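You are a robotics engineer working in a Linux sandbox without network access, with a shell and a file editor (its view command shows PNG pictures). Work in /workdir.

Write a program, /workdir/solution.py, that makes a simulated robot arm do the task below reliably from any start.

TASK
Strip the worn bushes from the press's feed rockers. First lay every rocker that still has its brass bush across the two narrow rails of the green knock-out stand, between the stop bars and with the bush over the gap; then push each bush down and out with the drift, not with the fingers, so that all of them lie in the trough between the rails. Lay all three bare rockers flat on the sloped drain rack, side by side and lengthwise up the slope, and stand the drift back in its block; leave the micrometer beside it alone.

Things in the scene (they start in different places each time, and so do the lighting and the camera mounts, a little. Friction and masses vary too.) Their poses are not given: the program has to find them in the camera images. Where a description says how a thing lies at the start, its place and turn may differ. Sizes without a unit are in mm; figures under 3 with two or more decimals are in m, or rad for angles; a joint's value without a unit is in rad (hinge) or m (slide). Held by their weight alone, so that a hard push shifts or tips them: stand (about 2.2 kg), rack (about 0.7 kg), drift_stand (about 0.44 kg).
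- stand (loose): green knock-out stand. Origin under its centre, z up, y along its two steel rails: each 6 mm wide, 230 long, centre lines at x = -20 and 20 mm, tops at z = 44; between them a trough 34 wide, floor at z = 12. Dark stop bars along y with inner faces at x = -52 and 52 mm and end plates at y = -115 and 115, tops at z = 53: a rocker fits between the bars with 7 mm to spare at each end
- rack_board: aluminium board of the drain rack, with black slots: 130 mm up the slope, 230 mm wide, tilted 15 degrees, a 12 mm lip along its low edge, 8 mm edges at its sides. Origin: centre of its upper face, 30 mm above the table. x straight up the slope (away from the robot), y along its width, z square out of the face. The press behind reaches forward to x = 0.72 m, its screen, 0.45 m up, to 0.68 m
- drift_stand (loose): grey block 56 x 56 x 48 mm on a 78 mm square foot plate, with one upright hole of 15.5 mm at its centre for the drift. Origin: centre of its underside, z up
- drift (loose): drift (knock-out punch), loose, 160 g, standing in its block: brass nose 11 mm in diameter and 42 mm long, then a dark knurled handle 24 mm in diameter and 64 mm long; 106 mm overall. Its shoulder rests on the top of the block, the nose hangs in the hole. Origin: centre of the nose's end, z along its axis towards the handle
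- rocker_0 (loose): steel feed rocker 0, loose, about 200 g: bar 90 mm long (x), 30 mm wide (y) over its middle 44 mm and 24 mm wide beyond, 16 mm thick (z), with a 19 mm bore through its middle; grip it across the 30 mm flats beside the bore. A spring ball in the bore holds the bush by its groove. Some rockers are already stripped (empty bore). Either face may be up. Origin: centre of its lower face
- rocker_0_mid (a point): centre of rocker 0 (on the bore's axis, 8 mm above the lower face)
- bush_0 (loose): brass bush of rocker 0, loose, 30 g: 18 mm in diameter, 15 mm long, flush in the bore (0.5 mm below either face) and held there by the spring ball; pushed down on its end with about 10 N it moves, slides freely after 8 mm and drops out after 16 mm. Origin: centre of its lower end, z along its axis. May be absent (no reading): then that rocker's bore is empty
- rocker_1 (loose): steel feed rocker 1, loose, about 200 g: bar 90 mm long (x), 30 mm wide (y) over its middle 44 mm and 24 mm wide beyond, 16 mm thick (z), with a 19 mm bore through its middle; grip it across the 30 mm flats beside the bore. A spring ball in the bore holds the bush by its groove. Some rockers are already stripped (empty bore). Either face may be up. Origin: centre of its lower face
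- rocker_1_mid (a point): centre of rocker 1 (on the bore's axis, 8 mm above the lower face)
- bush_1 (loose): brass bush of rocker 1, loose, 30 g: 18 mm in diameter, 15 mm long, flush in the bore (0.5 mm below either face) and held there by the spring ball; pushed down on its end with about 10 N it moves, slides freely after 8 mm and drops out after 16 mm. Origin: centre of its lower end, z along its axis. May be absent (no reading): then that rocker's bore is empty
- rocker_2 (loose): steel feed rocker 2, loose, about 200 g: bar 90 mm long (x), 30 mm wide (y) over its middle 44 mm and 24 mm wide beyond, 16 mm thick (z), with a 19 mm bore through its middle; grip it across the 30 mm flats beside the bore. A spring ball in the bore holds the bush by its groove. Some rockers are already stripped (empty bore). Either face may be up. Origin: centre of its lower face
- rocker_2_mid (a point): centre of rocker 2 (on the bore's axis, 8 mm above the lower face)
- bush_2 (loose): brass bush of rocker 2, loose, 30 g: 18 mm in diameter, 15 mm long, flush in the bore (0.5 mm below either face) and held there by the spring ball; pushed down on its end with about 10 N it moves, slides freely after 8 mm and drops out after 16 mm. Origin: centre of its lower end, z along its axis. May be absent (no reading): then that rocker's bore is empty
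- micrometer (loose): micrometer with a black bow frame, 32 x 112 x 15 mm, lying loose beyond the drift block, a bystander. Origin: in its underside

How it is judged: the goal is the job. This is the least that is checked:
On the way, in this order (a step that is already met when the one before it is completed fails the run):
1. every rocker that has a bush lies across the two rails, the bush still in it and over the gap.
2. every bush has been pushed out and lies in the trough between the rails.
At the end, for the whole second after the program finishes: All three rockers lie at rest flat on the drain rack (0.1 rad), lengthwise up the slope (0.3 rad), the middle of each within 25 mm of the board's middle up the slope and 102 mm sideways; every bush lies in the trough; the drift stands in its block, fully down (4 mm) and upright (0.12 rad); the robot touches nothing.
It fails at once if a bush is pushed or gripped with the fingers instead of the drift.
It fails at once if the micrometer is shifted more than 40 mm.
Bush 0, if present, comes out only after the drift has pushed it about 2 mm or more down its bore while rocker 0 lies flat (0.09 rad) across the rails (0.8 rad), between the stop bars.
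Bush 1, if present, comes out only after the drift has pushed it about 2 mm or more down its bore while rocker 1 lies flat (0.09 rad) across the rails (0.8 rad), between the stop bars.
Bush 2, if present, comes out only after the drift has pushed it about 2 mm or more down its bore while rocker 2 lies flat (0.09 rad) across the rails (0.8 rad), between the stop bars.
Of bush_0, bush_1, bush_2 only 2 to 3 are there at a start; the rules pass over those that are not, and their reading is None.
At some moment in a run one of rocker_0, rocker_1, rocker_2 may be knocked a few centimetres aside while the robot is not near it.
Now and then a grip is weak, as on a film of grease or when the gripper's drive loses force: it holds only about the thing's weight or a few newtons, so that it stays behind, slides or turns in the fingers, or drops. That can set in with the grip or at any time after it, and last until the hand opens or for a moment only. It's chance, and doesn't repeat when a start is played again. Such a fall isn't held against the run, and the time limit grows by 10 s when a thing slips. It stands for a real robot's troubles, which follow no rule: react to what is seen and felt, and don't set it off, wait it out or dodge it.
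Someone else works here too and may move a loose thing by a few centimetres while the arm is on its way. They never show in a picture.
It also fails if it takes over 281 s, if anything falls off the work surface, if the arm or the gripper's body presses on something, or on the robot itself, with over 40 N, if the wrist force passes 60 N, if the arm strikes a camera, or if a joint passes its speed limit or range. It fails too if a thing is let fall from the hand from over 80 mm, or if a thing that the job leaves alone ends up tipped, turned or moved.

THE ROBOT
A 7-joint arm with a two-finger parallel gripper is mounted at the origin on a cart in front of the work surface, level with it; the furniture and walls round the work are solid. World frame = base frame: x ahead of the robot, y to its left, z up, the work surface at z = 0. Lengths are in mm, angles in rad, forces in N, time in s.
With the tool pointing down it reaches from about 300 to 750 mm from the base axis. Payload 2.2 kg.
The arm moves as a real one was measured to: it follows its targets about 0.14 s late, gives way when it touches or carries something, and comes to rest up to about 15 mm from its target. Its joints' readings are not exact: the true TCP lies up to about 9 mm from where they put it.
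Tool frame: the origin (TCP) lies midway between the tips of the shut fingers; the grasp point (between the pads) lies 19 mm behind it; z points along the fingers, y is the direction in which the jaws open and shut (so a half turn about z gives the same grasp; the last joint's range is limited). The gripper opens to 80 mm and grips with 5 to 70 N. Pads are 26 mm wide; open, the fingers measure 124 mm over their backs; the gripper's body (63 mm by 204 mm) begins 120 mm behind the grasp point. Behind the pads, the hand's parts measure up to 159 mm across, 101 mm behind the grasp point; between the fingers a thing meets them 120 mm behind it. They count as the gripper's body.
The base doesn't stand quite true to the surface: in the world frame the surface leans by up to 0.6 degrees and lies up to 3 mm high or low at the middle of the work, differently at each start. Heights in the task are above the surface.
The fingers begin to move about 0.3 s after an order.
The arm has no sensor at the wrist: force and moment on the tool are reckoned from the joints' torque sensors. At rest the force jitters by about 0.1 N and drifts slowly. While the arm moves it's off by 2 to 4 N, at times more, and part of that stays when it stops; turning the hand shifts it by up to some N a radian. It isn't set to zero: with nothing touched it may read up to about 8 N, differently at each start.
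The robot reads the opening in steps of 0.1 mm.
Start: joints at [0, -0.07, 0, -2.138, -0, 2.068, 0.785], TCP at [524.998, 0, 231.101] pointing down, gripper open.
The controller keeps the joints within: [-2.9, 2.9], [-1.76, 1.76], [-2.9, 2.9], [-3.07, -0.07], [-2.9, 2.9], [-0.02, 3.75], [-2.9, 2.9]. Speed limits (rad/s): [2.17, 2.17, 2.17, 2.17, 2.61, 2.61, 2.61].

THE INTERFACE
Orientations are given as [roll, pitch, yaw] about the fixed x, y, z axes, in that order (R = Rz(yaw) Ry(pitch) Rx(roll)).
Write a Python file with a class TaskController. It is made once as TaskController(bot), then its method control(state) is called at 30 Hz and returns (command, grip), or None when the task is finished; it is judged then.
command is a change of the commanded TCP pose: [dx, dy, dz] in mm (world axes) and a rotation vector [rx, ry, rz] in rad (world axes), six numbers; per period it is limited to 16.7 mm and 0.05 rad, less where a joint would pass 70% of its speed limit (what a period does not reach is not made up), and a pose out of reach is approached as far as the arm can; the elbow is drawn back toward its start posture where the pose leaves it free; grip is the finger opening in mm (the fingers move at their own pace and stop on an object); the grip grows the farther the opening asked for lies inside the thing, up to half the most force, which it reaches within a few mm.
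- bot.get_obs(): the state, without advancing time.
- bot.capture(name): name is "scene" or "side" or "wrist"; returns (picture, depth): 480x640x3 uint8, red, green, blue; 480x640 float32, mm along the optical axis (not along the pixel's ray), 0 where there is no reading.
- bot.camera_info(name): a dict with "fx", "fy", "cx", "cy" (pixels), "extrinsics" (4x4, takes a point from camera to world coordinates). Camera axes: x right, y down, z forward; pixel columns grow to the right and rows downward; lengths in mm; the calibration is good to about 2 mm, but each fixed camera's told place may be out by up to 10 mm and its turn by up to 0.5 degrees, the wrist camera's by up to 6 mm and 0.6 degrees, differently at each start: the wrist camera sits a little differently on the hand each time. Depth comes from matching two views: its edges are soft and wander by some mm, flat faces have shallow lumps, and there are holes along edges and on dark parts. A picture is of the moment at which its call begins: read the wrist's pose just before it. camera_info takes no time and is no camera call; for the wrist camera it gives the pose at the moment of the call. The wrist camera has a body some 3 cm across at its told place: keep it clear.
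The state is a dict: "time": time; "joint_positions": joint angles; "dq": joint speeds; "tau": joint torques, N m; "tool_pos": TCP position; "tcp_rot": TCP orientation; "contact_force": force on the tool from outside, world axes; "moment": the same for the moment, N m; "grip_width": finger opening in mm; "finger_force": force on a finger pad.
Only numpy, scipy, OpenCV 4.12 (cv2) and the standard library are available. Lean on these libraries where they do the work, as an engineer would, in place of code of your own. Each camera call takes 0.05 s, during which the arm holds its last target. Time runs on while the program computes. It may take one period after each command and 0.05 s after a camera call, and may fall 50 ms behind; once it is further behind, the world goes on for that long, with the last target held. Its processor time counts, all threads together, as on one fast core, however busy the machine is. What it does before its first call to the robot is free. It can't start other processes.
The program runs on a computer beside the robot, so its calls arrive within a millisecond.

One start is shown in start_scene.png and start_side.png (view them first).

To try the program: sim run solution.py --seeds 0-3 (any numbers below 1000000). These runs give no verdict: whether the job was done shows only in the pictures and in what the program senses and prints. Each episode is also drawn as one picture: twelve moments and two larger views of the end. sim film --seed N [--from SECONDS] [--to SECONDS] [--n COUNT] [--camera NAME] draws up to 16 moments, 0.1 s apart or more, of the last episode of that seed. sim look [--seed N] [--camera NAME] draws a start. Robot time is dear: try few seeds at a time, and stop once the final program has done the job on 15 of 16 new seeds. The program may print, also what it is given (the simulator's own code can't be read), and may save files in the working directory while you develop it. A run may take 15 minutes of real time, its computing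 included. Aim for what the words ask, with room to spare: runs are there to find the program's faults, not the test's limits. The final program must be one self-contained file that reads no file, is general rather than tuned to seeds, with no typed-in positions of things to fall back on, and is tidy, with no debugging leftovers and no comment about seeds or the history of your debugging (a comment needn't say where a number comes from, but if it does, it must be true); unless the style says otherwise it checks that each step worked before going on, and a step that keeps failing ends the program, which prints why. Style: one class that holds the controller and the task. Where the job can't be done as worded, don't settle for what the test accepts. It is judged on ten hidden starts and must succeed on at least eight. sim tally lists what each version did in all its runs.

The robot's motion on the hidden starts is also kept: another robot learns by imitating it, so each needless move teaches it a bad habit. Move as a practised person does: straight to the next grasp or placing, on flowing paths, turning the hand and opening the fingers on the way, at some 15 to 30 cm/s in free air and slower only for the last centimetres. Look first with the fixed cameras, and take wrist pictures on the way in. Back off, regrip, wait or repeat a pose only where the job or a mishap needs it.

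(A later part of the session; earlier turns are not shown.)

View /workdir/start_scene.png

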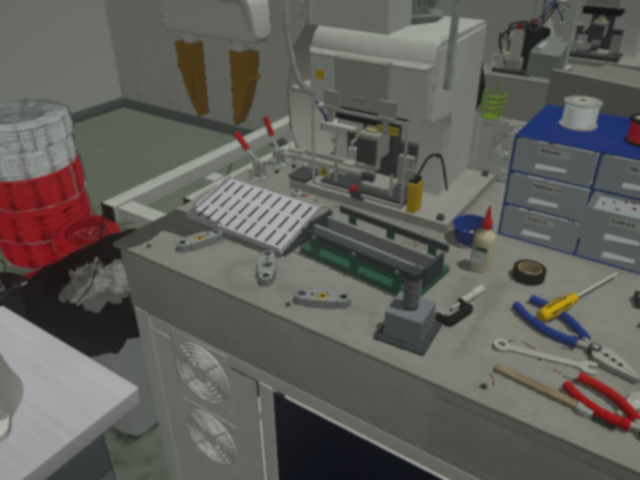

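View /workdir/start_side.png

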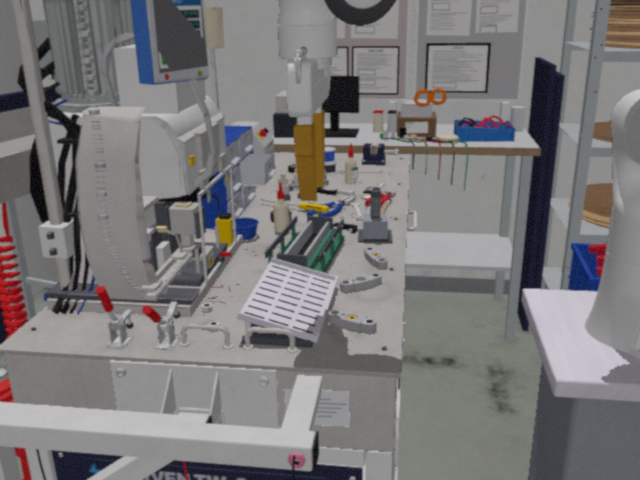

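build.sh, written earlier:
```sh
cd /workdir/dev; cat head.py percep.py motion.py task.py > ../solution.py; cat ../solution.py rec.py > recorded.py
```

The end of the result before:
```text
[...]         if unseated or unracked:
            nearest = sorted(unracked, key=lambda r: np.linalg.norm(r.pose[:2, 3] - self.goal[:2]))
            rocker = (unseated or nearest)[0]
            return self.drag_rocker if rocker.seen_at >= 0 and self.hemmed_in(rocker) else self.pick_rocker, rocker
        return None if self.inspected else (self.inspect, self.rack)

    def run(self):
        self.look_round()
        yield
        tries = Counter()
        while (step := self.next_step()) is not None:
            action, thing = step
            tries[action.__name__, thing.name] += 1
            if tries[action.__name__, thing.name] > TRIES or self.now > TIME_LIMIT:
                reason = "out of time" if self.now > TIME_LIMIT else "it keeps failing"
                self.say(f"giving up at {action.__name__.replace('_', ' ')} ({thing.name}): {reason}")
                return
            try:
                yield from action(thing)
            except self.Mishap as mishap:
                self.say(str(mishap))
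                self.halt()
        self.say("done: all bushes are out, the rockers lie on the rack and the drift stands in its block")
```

```bash
cd /workdir; cat dev/t8.py; cat dev/t7.py; cat dev/show.py; cat dev/build.sh; ls data; sim tally
```

```bash
cd /workdir; sh dev/build.sh; time sim run dev/recorded.py --seeds 3-4
```

```text
from replay import *
V=run(2)[1]
for i in(3,20,22,23,24,25,37,56,66):
    v=V[i];c=setup(v);c.held=None;w=view(v,3);t=time.process_time();p=c.find_loose_drift(w,v['hand'][:3,3],300);print(i,v['hand'][:3,3],None if p is None else c.coords(p),time.process_time()-t)
from off import *
from arm import *
def path(wps,name):
    q=Q0;cur=np.array([525,0,231,0,0,0.]);lo=np.array([-2.9,-1.76,-2.9,-3.07,-2.9,-.02,-2.9]);hi=np.array([2.9,1.76,2.9,-.07,2.9,3.75,2.9]);m=9;zl=999;sp=0
    for w in wps:
        w=np.array(w,float);T_=.35+max(np.linalg.norm((w-cur)[:3])/230,np.linalg.norm((w-cur)[3:]*[1.9,1.9,1.05]));n=int(T_*30)
        for u in (1-np.cos(np.linspace(0,np.pi,n)))/2:
            T=C.frame(*(cur+(w-cur)*u));T[:3,3]/=1e3;q0=q;q=ik(q,T,.02);m=min(m,(q-lo).min(),(hi-q).min());F=frames(q);zl=min(zl,F[4:,2,3].min()*1e3);sp=max(sp,(abs(q-q0)*30/np.array([2.17]*4+[2.61]*3)).max())
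        cur=w
    print(name,'margin %.2f wrist z %.0f speed %.2f'%(m,zl,sp),q,(F[4,:3,3]*1e3).round())
for b in((430,-370),(475,-460)):
  az=np.arctan2(b[1],b[0])
  for p in((450,-200),(590,-300),(590,0)):
    for h in(-2,-1.57,1.57,2): path([[*p,100,0,.52,h],[*p,150,0,.52,h],[*b,150,0,-1.05,az+1.25],[*b,70,0,-1.05,az+1.25],[*b,140,0,-1.05,az+1.25],[*b,140,0,0,0]],f'{b} {p} {h}')
  path([[*b,150,0,.7,az+2.3],[*b,70,0,.7,az+2.3]],'neg')
from common import *
import sys
np.set_printoptions(precision=1,suppress=True,linewidth=220,formatter={'float':lambda x:'%6.1f'%x})
L,V,N,M=run(sys.argv[1])
a,b,st=float(sys.argv[2]),float(sys.argv[3]),int(sys.argv[4])
D=np.array([1,1,1,57.3,57.3,57.3])
ev=[(l['time'],'%.2f p%s e%s b%s F%s w%.1f/%.0f ff%.0f cpu%.0f'%(l['time'],(l['pose']*D)[[0,1,2,5]],(l['err']*D)[[0,1,2,4,5]],l['bias'][:3],l['contact_force'],l['grip_width'],l['open'],l['finger_force'],l['cpu']*1000)) for l in (L[::st] if st else [])]
ev+=[(t,'   %.2f NOTE %s %s'%(t,n,None if p is None else p*D)) for t,n,p in N]+[(t,'   %.2f SAY %s'%(t,m)) for t,m in M]+[(v['time']-1e-6,'   %.2f PIC %d %s %s'%(v['time'],i,v['hand'][:3,3],'' if v['held'] is None else v['held'][1][:3,3])) for i,v in enumerate(V)]
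for t,s in sorted(ev,key=lambda e:e[0]):
    if a<=t<=b: print(s)
cd /workdir/dev; cat head.py percep.py motion.py task.py > ../solution.py; cat ../solution.py rec.py > recorded.py
e1.pkl
g0.pkl
g1.pkl
g10.pkl
g11.pkl
g2.pkl
g3.pkl
g4.pkl
g5.pkl
g6.pkl
g7.pkl
g8.pkl
g9.pkl
r0.pkl
r1.pkl
r2.pkl
r2_00.pv
r2_01.pv
r2_02.pv
r3.pkl
r3_00.pv
r3_01.pv
r3_02.pv
run0
run1
run2
run3
v.png
v2.png
version 1, dev/grab.py: 2 runs, on seeds 0-1; peak wrist force 0 N, highest fall 0 mm, largest shift of a thing to be left alone 0 mm
version 2, dev/grab.py: 10 runs, on seeds 2-11; peak wrist force 0 N, highest fall 0 mm, largest shift of a thing to be left alone 0 mm
version 3, dev/exp1.py: 1 runs, on seeds 0; peak wrist force 1 N, highest fall 0 mm, largest shift of a thing to be left alone 0 mm
version 4, dev/recorded.py: 1 runs, on seeds 0; peak wrist force 5 N, highest fall 0 mm, largest shift of a thing to be left alone 0 mm
version 5, dev/recorded.py: 1 runs, on seeds 0; peak wrist force 5 N, highest fall 0 mm, largest shift of a thing to be left alone 0 mm
version 6, dev/recorded.py: 1 runs, on seeds 0; peak wrist force 5 N, highest fall 15 mm, largest shift of a thing to be left alone 0 mm
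version 7, dev/recorded.py: 4 runs, on seeds 1-4; peak wrist force 42 N, highest fall 13 mm, largest shift of a thing to be left alone 0 mm
The program as it stands hasn't run.
```

```text
seed 3: ran (56.46 s, 0.31 s of it while the program computed)
  peaks (forces smoothed over 0.04 s; joint_speed as a share of its limit): {'wrist_N': 21.62, 'joint_speed': 0.54}; upsets: ['stand was moved 25 mm at 3.8 s', 'rocker_2 knocked at 36.4 s']
  printed:
    log 4
       6.0 s  rocker A lies on the stand
      12.1 s  rocker B lies on the stand
      17.4 s  rocker C lies on the stand
      23.1 s  pushed the drift through rocker C
      25.3 s  pushed the drift through rocker B
      27.5 s  pushed the drift through rocker A
      31.6 s  the drift stands in its block
      38.1 s  rocker C lies on the rack
      41.1 s  the hand bumped into something
      42.4 s  found rocker B
      47.8 s  rocker B lies on the rack
      53.7 s  rocker A lies on the rack
      55.2 s  done: all bushes are out, the rockers lie on the rack and the drift stands in its block
seed 4: ran (52.37 s, 0.23 s of it while the program computed)
  peaks (forces smoothed over 0.04 s; joint_speed as a share of its limit): {'wrist_N': 4.39, 'joint_speed': 0.46}
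  printed:
    log 5
       5.8 s  rocker A lies on the stand
      11.4 s  rocker B lies on the stand
      16.7 s  rocker C lies on the stand
      22.4 s  pushed the drift through rocker C
      24.6 s  pushed the drift through rocker B
      26.9 s  pushed the drift through rocker A
      30.8 s  the drift stands in its block
      37.2 s  rocker C lies on the rack
      42.9 s  rocker A lies on the rack
      49.6 s  rocker B lies on the rack
      51.1 s  done: all bushes are out, the rockers lie on the rack and the drift stands in its block
seed 3 drawn, picture: /workdir/pics/film_22_3.png
seed 4 drawn, picture: /workdir/pics/film_22_4.png
2 run

real	6m19.715s
user	0m0.072s
sys	0m0.021s
```

View /workdir/pics/film_22_3.png

```bash
cd /workdir/dev; python3 show.py 4 36 44.5 3
```

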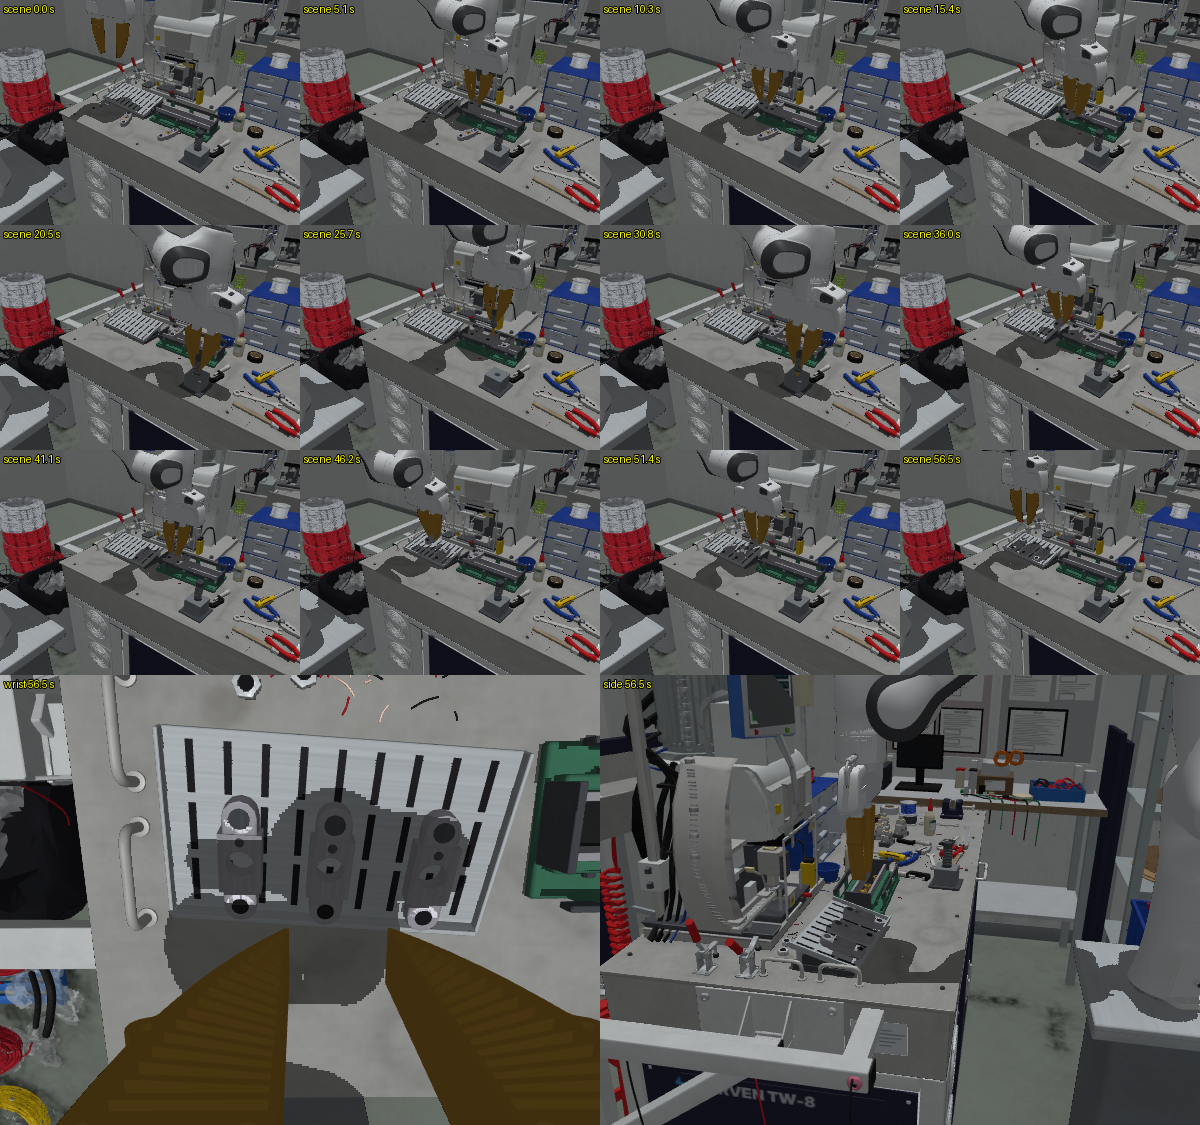

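```text
36.04 p[ 606.3 -173.9   86.0   -1.5] e[  -1.3    1.8    3.6   -0.7   -0.9] b[   5.2  -10.1    4.2] F[   0.3   -2.1   -2.3] w27.7/19 ff35 cpu7
36.14 p[ 605.8 -150.1   86.5   -2.2] e[  -2.6    1.6    3.0   -0.3   -0.7] b[   5.0   -9.9    4.5] F[   0.8   -0.2   -1.7] w27.7/19 ff35 cpu5
   36.17 PIC 36 [ 604.9 -141.9   86.1] [   0.3    0.0   12.6]
   36.17 NOTE the rack [ 613.4  -35.8   32.5    0.0  -15.8   -3.8]
36.29 p[ 598.3 -118.7   84.3   -2.5] e[   1.9   -2.0    5.0   -0.7   -0.9] b[   5.2  -10.4    5.6] F[  -0.6    0.9   -2.4] w27.7/19 ff35 cpu5
36.39 p[ 597.7 -108.7   86.0   -3.3] e[   0.5   -0.2    3.3   -0.5   -0.5] b[   5.7  -10.7    6.8] F[   1.1    0.2   -0.5] w27.7/19 ff35 cpu3
36.49 p[ 597.6 -101.7   83.3   -3.5] e[  -0.8   -0.1    3.2   -0.0   -0.4] b[   5.5  -10.7    7.4] F[   1.5   -0.5   -0.8] w27.7/19 ff35 cpu6
36.59 p[ 592.1  -97.8   75.8   -3.4] e[   4.7   -1.8    0.9   -0.4   -0.5] b[   6.0  -10.9    7.8] F[  -0.1    0.8   -2.4] w27.7/19 ff35 cpu5
36.69 p[ 592.7 -100.2   68.3   -3.5] e[   4.5    0.4   -4.2   -0.2   -0.3] b[   7.6  -11.0    6.8] F[   0.9    0.8   -0.7] w27.7/19 ff35 cpu5
36.79 p[ 593.3 -101.7   56.7   -3.6] e[   3.9    1.8   -2.7   -0.1   -0.2] b[  10.0  -10.0    4.5] F[   0.2   -1.6   -1.6] w27.7/19 ff35 cpu7
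36.89 p[ 591.9  -99.3   47.3   -3.5] e[   5.3   -0.6    3.3   -0.6   -0.3] b[  13.2   -9.8    5.4] F[  -0.4   -0.3   -3.1] w27.7/19 ff35 cpu5
36.99 p[ 596.0  -99.4   48.5   -3.5] e[   1.3   -0.5    2.0   -0.3   -0.4] b[  14.0  -10.3    7.5] F[   1.8    0.2   -1.8] w27.7/19 ff35 cpu3
37.09 p[ 598.5 -101.1   50.4   -3.6] e[  -1.3    1.3    0.1    0.1   -0.2] b[  13.4   -9.8    7.7] F[   2.4    0.7   -1.4] w27.7/19 ff35 cpu2
37.19 p[ 597.5 -100.7   49.4   -3.7] e[  -0.2    0.8    0.6   -0.1   -0.2] b[  13.1   -9.2    8.0] F[   1.1    0.9   -2.3] w27.7/19 ff35 cpu2
37.29 p[ 597.1  -99.6   48.1   -3.6] e[   0.1   -0.2   -0.6   -0.2   -0.2] b[  13.1   -9.2    7.9] F[   1.4    0.5   -0.7] w27.7/19 ff35 cpu2
37.39 p[ 597.3 -100.0   45.0   -3.6] e[  -0.1    0.2   -1.7   -0.1   -0.2] b[  13.1   -9.2    7.3] F[   1.4   -0.4   -0.8] w27.7/19 ff35 cpu3
37.49 p[ 597.1 -100.6   39.5   -3.7] e[   0.1    0.7   -0.9   -0.1   -0.1] b[  13.1   -8.9    6.6] F[   1.9    0.3   -1.4] w27.7/19 ff35 cpu3
37.59 p[ 596.3  -99.9   34.0   -3.7] e[   0.9    0.0    0.4   -0.2   -0.2] b[  13.5   -8.7    6.6] F[   1.6   -0.1   -3.2] w27.7/44 ff35 cpu3
37.69 p[ 596.8  -99.7   32.6   -3.6] e[   0.5   -0.1   -0.6   -0.1   -0.2] b[  14.0   -8.8    6.7] F[   0.2   -1.1   -2.0] w27.7/44 ff35 cpu2
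37.79 p[ 597.1 -100.2   32.7   -3.7] e[   0.1    0.3   -1.2   -0.0   -0.1] b[  14.0   -8.7    5.9] F[  -0.3   -1.0   -2.3] w27.7/44 ff35 cpu2
37.89 p[ 597.1 -100.1   32.5   -3.7] e[   0.1    0.3   -1.0   -0.0   -0.1] b[  14.0   -8.4    5.3] F[  -1.1   -0.5   -0.8] w28.9/44 ff7 cpu2
   37.99 PIC 37 [ 598.0 -100.2   33.0] 
   37.99 NOTE the rack [ 613.7  -36.0   32.7    0.2  -15.8   -3.9]
   37.99 NOTE rocker C [ 590.3  -99.5   43.6    0.0  -15.8   -3.4]
38.04 p[ 598.3 -100.1   33.2   -3.6] e[  -1.0    0.3   -1.6    0.2   -0.1] b[  13.7   -8.2    4.5] F[  -1.4   -0.1    0.5] w41.2/44 ff0 cpu34
   38.11 SAY rocker C lies on the rack
38.14 p[ 598.4 -100.1   33.4   -3.6] e[  -1.2    0.3   -1.5    0.2   -0.1] b[  13.3   -8.1    3.9] F[  -1.1   -0.7   -0.2] w43.6/44 ff0 cpu2
38.24 p[ 599.6 -100.4   36.9   -3.6] e[  -2.3    0.6   -0.5    0.3   -0.2] b[  13.0   -8.1    3.8] F[   1.0   -1.1   -1.2] w43.9/44 ff0 cpu2
38.34 p[ 599.9 -100.6   46.2   -3.6] e[  -2.7    0.8    1.3    0.2   -0.2] b[  12.7   -8.0    3.9] F[   2.0    0.2   -1.9] w44.0/44 ff0 cpu14
38.44 p[ 600.4 -101.2   61.2   -3.5] e[  -3.2    1.4    1.1    0.2   -0.2] b[  12.2   -7.8    4.1] F[  -0.5    0.3    0.2] w44.0/44 ff0 cpu11
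38.54 p[ 600.0 -103.7   76.4   -3.8] e[  -2.5    2.4    0.2    0.1    0.1] b[  11.8   -7.4    4.1] F[   1.5    0.6    0.6] w44.0/44 ff0 cpu12
38.64 p[ 599.4 -109.2   86.8   -3.9] e[  -0.6    0.0    0.1    0.1    0.4] b[  11.6   -7.3    4.1] F[   0.8    0.7    2.2] w44.0/44 ff0 cpu12
38.74 p[ 599.5 -122.0   92.5   -3.2] e[   1.6   -1.5   -2.1    0.1    0.3] b[  11.7   -7.4    4.1] F[   0.4    0.6   -1.6] w44.0/44 ff0 cpu13
   38.77 PIC 38 [ 599.5 -128.4   93.8] 
   38.77 NOTE the stand None
   38.77 NOTE rocker A [ 623.0 -233.4   62.6    0.0   -0.8   -1.1]
38.89 p[ 603.0 -152.9   96.0   -2.7] e[   2.9   -0.6   -5.6    0.7    0.7] b[  11.9   -7.4    3.7] F[   0.8   -0.2    1.6] w44.0/44 ff0 cpu55
38.99 p[ 604.7 -171.6   93.6   -2.0] e[   4.9   -4.7   -3.1    0.6    0.7] b[  12.2   -7.7    3.4] F[   1.2    0.7   -1.0] w44.0/44 ff0 cpu12
39.09 p[ 610.4 -193.3   94.2   -1.5] e[   2.8   -5.1   -3.8    0.6    0.8] b[  12.7   -8.4    3.0] F[  -0.1   -1.0   -0.4] w44.0/44 ff0 cpu10
39.19 p[ 616.7 -213.8   93.9   -1.4] e[   0.3   -1.9   -3.5    1.1    0.9] b[  12.8   -9.1    2.0] F[   1.4   -1.3    1.0] w44.0/44 ff0 cpu13
   39.26 PIC 39 [ 617.5 -221.4   90.4] 
   39.26 NOTE the stand [ 622.9 -306.7    2.5   -0.1   -0.8    1.0]
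   39.26 NOTE rocker A [ 622.9 -235.3   62.5   -0.0   -0.8   -1.3]
39.34 p[ 619.7 -225.4   86.1   -1.4] e[   2.1   -4.6    1.9    0.6    0.5] b[  13.6  -10.4    2.3] F[   1.1    1.7   -0.6] w44.0/44 ff0 cpu40
39.44 p[ 625.3 -229.1   83.4   -1.5] e[  -2.2   -3.9   -0.3    0.7    0.4] b[  13.2  -12.7    2.6] F[   1.5    0.7    0.7] w44.0/44 ff0 cpu12
39.54 p[ 623.9 -231.8   78.6   -1.7] e[  -0.6   -1.6   -0.7    0.5    0.6] b[  12.3  -14.0    2.1] F[  -0.3   -0.4    1.5] w44.0/44 ff0 cpu12
39.64 p[ 622.6 -232.0   75.7   -1.7] e[   0.6   -1.7   -0.5    0.2    0.5] b[  12.5  -14.0    1.8] F[   0.5    0.4    2.6] w44.0/44 ff0 cpu2
39.74 p[ 622.4 -232.1   75.1   -1.6] e[   0.8   -2.3   -0.1    0.2    0.4] b[  12.9  -14.0    1.7] F[   0.8   -0.5    2.8] w44.0/44 ff0 cpu2
39.84 p[ 622.2 -232.4   73.6   -1.6] e[   0.9   -2.8    0.0    0.2    0.3] b[  13.3  -14.0    1.7] F[   0.4   -0.6    2.1] w44.0/44 ff0 cpu2
39.94 p[ 622.5 -232.6   69.9   -1.6] e[   0.6   -2.7   -0.4    0.2    0.3] b[  13.6  -14.0    1.6] F[  -0.9   -0.7    1.8] w44.0/44 ff0 cpu3
40.04 p[ 622.8 -232.8   64.2   -1.6] e[   0.3   -2.5   -0.5    0.1    0.3] b[  13.8  -14.0    1.4] F[   1.3   -0.1    0.8] w44.0/44 ff0 cpu5
40.14 p[ 623.6 -233.3   60.3   -1.6] e[  -0.5   -2.0   -2.9    0.2    0.3] b[  13.8  -14.0    0.6] F[  -2.7    1.9   10.8] w44.0/19 ff6 cpu2
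40.24 p[ 624.7 -233.9   60.2   -1.5] e[  -1.6   -1.4   -7.8    0.4    0.2] b[  12.9  -14.0   -3.6] F[  -1.8    1.5   12.1] w44.0/19 ff7 cpu3
40.34 p[ 625.5 -234.3   59.9   -1.5] e[  -2.4   -1.0  -10.1    0.5    0.2] b[  11.5  -14.0   -9.7] F[  -3.3    0.8   14.7] w43.9/19 ff8 cpu3
40.44 p[ 625.5 -234.4   59.5   -1.5] e[  -2.4   -0.8  -10.0    0.5    0.2] b[  10.0  -14.0  -14.0] F[  -3.2   -0.3   18.1] w42.8/19 ff9 cpu2
40.54 p[ 625.4 -236.1   59.2   -1.5] e[  -2.3    0.8   -9.7    0.5    0.2] b[   8.5  -13.8  -14.0] F[  -2.5   -0.7   19.2] w34.7/19 ff9 cpu3
40.64 p[ 625.4 -235.4   57.9   -1.4] e[   0.0    0.0    0.0    0.0    0.0] b[   0.0    0.0    0.0] F[  -4.0   -0.1   28.0] w26.4/19 ff35 cpu3
40.74 p[ 625.7 -235.5   58.7   -1.4] e[  -0.3    0.1   -0.8    0.1   -0.0] b[  -0.1    0.1   -0.3] F[  -1.2   -0.8    6.2] w26.3/19 ff35 cpu3
40.84 p[ 624.7 -233.8   58.9   -1.7] e[   0.6   -1.6   -0.9    0.4    0.3] b[  -0.1   -0.3   -0.8] F[   0.7    0.5    2.0] w26.2/19 ff35 cpu2
40.94 p[ 621.9 -231.0   59.3   -1.6] e[   3.1   -4.4    1.3    0.2    0.2] b[   1.1   -2.1   -0.6] F[   1.4    1.5   -3.1] w26.2/19 ff35 cpu2
41.04 p[ 621.8 -231.1   61.3   -1.6] e[   2.5   -4.4    3.7    0.2    0.2] b[   2.7   -4.6    1.2] F[   1.3   -1.0   -2.5] w26.2/19 ff35 cpu3
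   41.08 SAY the hand bumped into something
41.14 p[ 621.7 -231.2   65.0   -1.6] e[   2.0   -4.3    3.7    0.3    0.2] b[   4.1   -7.4    3.7] F[   0.7   -1.6   -1.9] w26.2/44 ff35 cpu2
41.24 p[ 621.2 -231.9   68.6   -1.7] e[   2.3   -3.7    1.2    0.2    0.3] b[   5.1   -9.4    4.9] F[   0.3    0.8   -3.5] w26.2/44 ff35 cpu3
   41.34 PIC 40 [ 621.8 -232.8   73.1] 
   41.34 NOTE the stand [ 622.9 -306.9    2.6   -0.1   -0.7    0.9]
   41.34 NOTE the rack [ 612.8  -36.3   32.1   -0.0  -15.8   -4.2]
   41.34 NOTE rocker C [ 586.3 -102.5   42.5    0.1  -15.8   -4.6]
41.56 p[ 624.4 -233.8   81.0   -1.7] e[  -0.9   -1.7    8.3    0.5    0.3] b[   5.6  -10.3    5.4] F[   1.2    0.3   -0.7] w40.2/44 ff0 cpu983
41.66 p[ 623.7 -233.5   85.4   -1.7] e[  -0.2   -2.0   14.3    0.3    0.3] b[   5.5  -10.6    7.4] F[   0.2   -0.4   -3.3] w43.5/44 ff0 cpu2
41.76 p[ 622.6 -233.0  105.8   -1.7] e[   0.9   -2.5    5.6   -0.3    0.3] b[   5.6  -10.9    8.6] F[  -0.7    0.4   -2.7] w43.9/44 ff0 cpu2
41.86 p[ 626.4 -235.9  134.6   -1.8] e[  -2.9    0.4   -7.8    0.6    0.4] b[   5.3  -11.0    8.0] F[   1.1   -1.1    3.9] w44.0/44 ff0 cpu2
41.96 p[ 620.3 -239.1  145.8   -2.0] e[   1.2    0.5   -5.0    0.7    0.7] b[   5.2  -10.9    7.1] F[  -1.0   -0.1    0.5] w44.0/44 ff0 cpu2
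42.06 p[ 611.9 -245.6  149.1   -1.7] e[   3.7   -2.1    0.7   -0.1    0.6] b[   5.6  -11.0    7.0] F[   0.8   -0.4   -2.1] w44.0/44 ff0 cpu3
42.16 p[ 607.0 -261.7  153.0   -1.4] e[  -0.3    0.4   -1.0    0.2    0.5] b[   5.7  -11.1    7.0] F[   0.4    2.2    1.1] w44.0/44 ff0 cpu3
42.26 p[ 596.4 -279.7  153.0   -1.2] e[   0.2    2.9   -1.0    0.2    0.6] b[   5.6  -10.8    6.8] F[  -0.1   -1.2   -0.8] w44.0/44 ff0 cpu2
42.36 p[ 585.8 -293.8  152.0   -1.0] e[   1.2    2.3   -0.0   -0.1    0.6] b[   5.9  -10.3    6.8] F[   1.0    0.7   -0.3] w44.0/44 ff0 cpu3
   42.42 PIC 41 [ 581.4 -301.4  152.0] 
   42.42 NOTE the stand [ 621.4 -307.6    2.4   -0.1   -0.7    0.9]
   42.42 NOTE the block None
   42.42 NOTE rocker A [ 626.8 -235.0   62.3   -0.0   -0.7   -7.0]
   42.42 NOTE rocker C [ 584.6 -103.4   42.1    0.1  -15.8   -4.7]
   42.42 NOTE rocker B [ 616.2 -271.7   62.3   -0.1   -0.7   -1.2]
   42.42 SAY found rocker B
   42.51 PIC 42 [ 577.7 -308.2  152.4] 
   42.51 NOTE the stand [ 621.3 -307.4    2.5   -0.1   -0.6    0.9]
   42.51 NOTE rocker B [ 615.9 -271.8   62.5   -0.1   -0.6    0.3]
   42.51 NOTE rocker A [ 626.6 -235.1   62.5   -0.0   -0.7   -6.8]
42.56 p[ 576.5 -310.3  152.5   -0.6] e[  -0.5    1.8   -0.5    0.1    0.6] b[   5.9   -9.4    6.7] F[   1.9    0.9    0.8] w44.0/39 ff0 cpu41
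42.66 p[ 576.0 -308.7  151.3   -0.4] e[   0.5    0.5   -0.7   -0.0    0.4] b[   5.9   -9.1    6.5] F[   0.7   -0.1    0.9] w44.0/39 ff0 cpu27
42.76 p[ 578.9 -302.1  146.8    0.1] e[   1.8   -2.6   -2.5   -0.1   -0.3] b[   6.1   -9.3    6.3] F[   0.6    0.9    1.0] w44.0/39 ff0 cpu12
42.86 p[ 586.1 -297.0  136.9    0.2] e[   1.8   -1.4   -3.6    0.1   -0.4] b[   6.3   -9.5    6.0] F[  -0.8   -2.7    0.7] w40.5/39 ff0 cpu11
42.96 p[ 593.3 -288.9  121.8    0.1] e[   3.4   -2.1   -1.9   -0.0   -0.1] b[   6.6   -9.6    5.7] F[   0.6   -0.4    1.3] w39.4/39 ff0 cpu14
43.06 p[ 600.9 -279.5  107.4    0.5] e[   4.4   -4.0   -0.6   -0.2   -0.1] b[   7.2  -10.2    5.6] F[  -0.3    0.8    0.2] w39.3/39 ff0 cpu13
   43.09 PIC 43 [ 603.7 -277.3  103.5] 
   43.09 NOTE the stand [ 622.2 -307.4    2.8   -0.1   -0.7    0.9]
   43.09 NOTE rocker B [ 617.1 -271.8   62.7   -0.1   -0.7   -1.5]
   43.09 NOTE rocker A [ 627.0 -234.7   62.7   -0.0   -0.7   -6.8]
43.21 p[ 611.0 -273.4   91.8    0.7] e[   3.3   -2.3   -2.6   -0.1   -0.3] b[   8.4  -11.2    4.8] F[   2.7    0.4    2.1] w39.3/39 ff0 cpu32
43.31 p[ 612.7 -272.8   83.0    0.5] e[   3.3   -1.5   -1.8   -0.1   -0.2] b[  10.2  -12.1    3.6] F[  -0.2    0.4    1.1] w39.3/39 ff0 cpu13
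43.41 p[ 612.9 -272.9   76.9    0.3] e[   3.2   -1.3   -0.3   -0.2   -0.0] b[  12.3  -13.0    3.2] F[   1.1   -1.2   -1.2] w39.3/39 ff0 cpu13
43.51 p[ 614.4 -273.6   76.1   -0.0] e[   2.0   -0.6   -1.1   -0.1   -0.1] b[  13.9  -13.6    2.7] F[   1.0    0.0    0.9] w39.3/39 ff0 cpu14
43.61 p[ 615.8 -274.2   76.8   -0.6] e[   1.1   -0.0   -1.7    0.0   -0.2] b[  14.0  -13.7    1.7] F[  -0.1   -0.3   -0.2] w39.3/39 ff0 cpu2
43.71 p[ 615.6 -274.1   76.2   -1.1] e[   1.6   -0.1   -1.0   -0.0   -0.2] b[  14.0  -13.7    1.0] F[  -0.6   -0.0   -0.0] w39.2/39 ff0 cpu2
43.81 p[ 615.8 -274.2   74.1   -1.4] e[   1.5   -0.0    0.5   -0.0   -0.1] b[  14.0  -13.8    0.9] F[  -1.4    0.3   -0.3] w39.2/39 ff0 cpu2
43.91 p[ 616.1 -274.4   70.8   -1.4] e[   1.1    0.2    0.5   -0.0   -0.0] b[  14.0  -13.7    1.2] F[   1.1    1.1    1.0] w39.2/39 ff0 cpu5
44.01 p[ 616.5 -274.6   66.3   -1.4] e[   0.8    0.4   -0.4   -0.0   -0.0] b[  14.0  -13.6    1.1] F[   0.2    0.8    0.6] w39.2/39 ff0 cpu3
44.11 p[ 616.9 -274.8   60.4   -1.4] e[   0.3    0.6   -0.8   -0.0   -0.0] b[  14.0  -13.4    0.8] F[   0.4    1.1   -0.4] w39.2/19 ff0 cpu2
44.21 p[ 617.0 -274.9   54.4   -1.4] e[   0.3    0.7   -0.3   -0.1   -0.0] b[  14.0  -13.0    0.5] F[   0.1    0.8    0.1] w39.2/19 ff0 cpu3
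44.31 p[ 617.1 -275.0   50.7   -1.4] e[   0.1    0.8   -0.2   -0.1   -0.0] b[  14.0  -12.5    0.4] F[   2.4   -0.1    1.1] w39.2/19 ff0 cpu2
44.41 p[ 617.3 -275.0   50.3   -1.4] e[  -0.1    0.8   -0.7   -0.0   -0.0] b[  14.0  -12.0    0.1] F[   1.1    0.1    1.1] w39.2/19 ff0 cpu1
```

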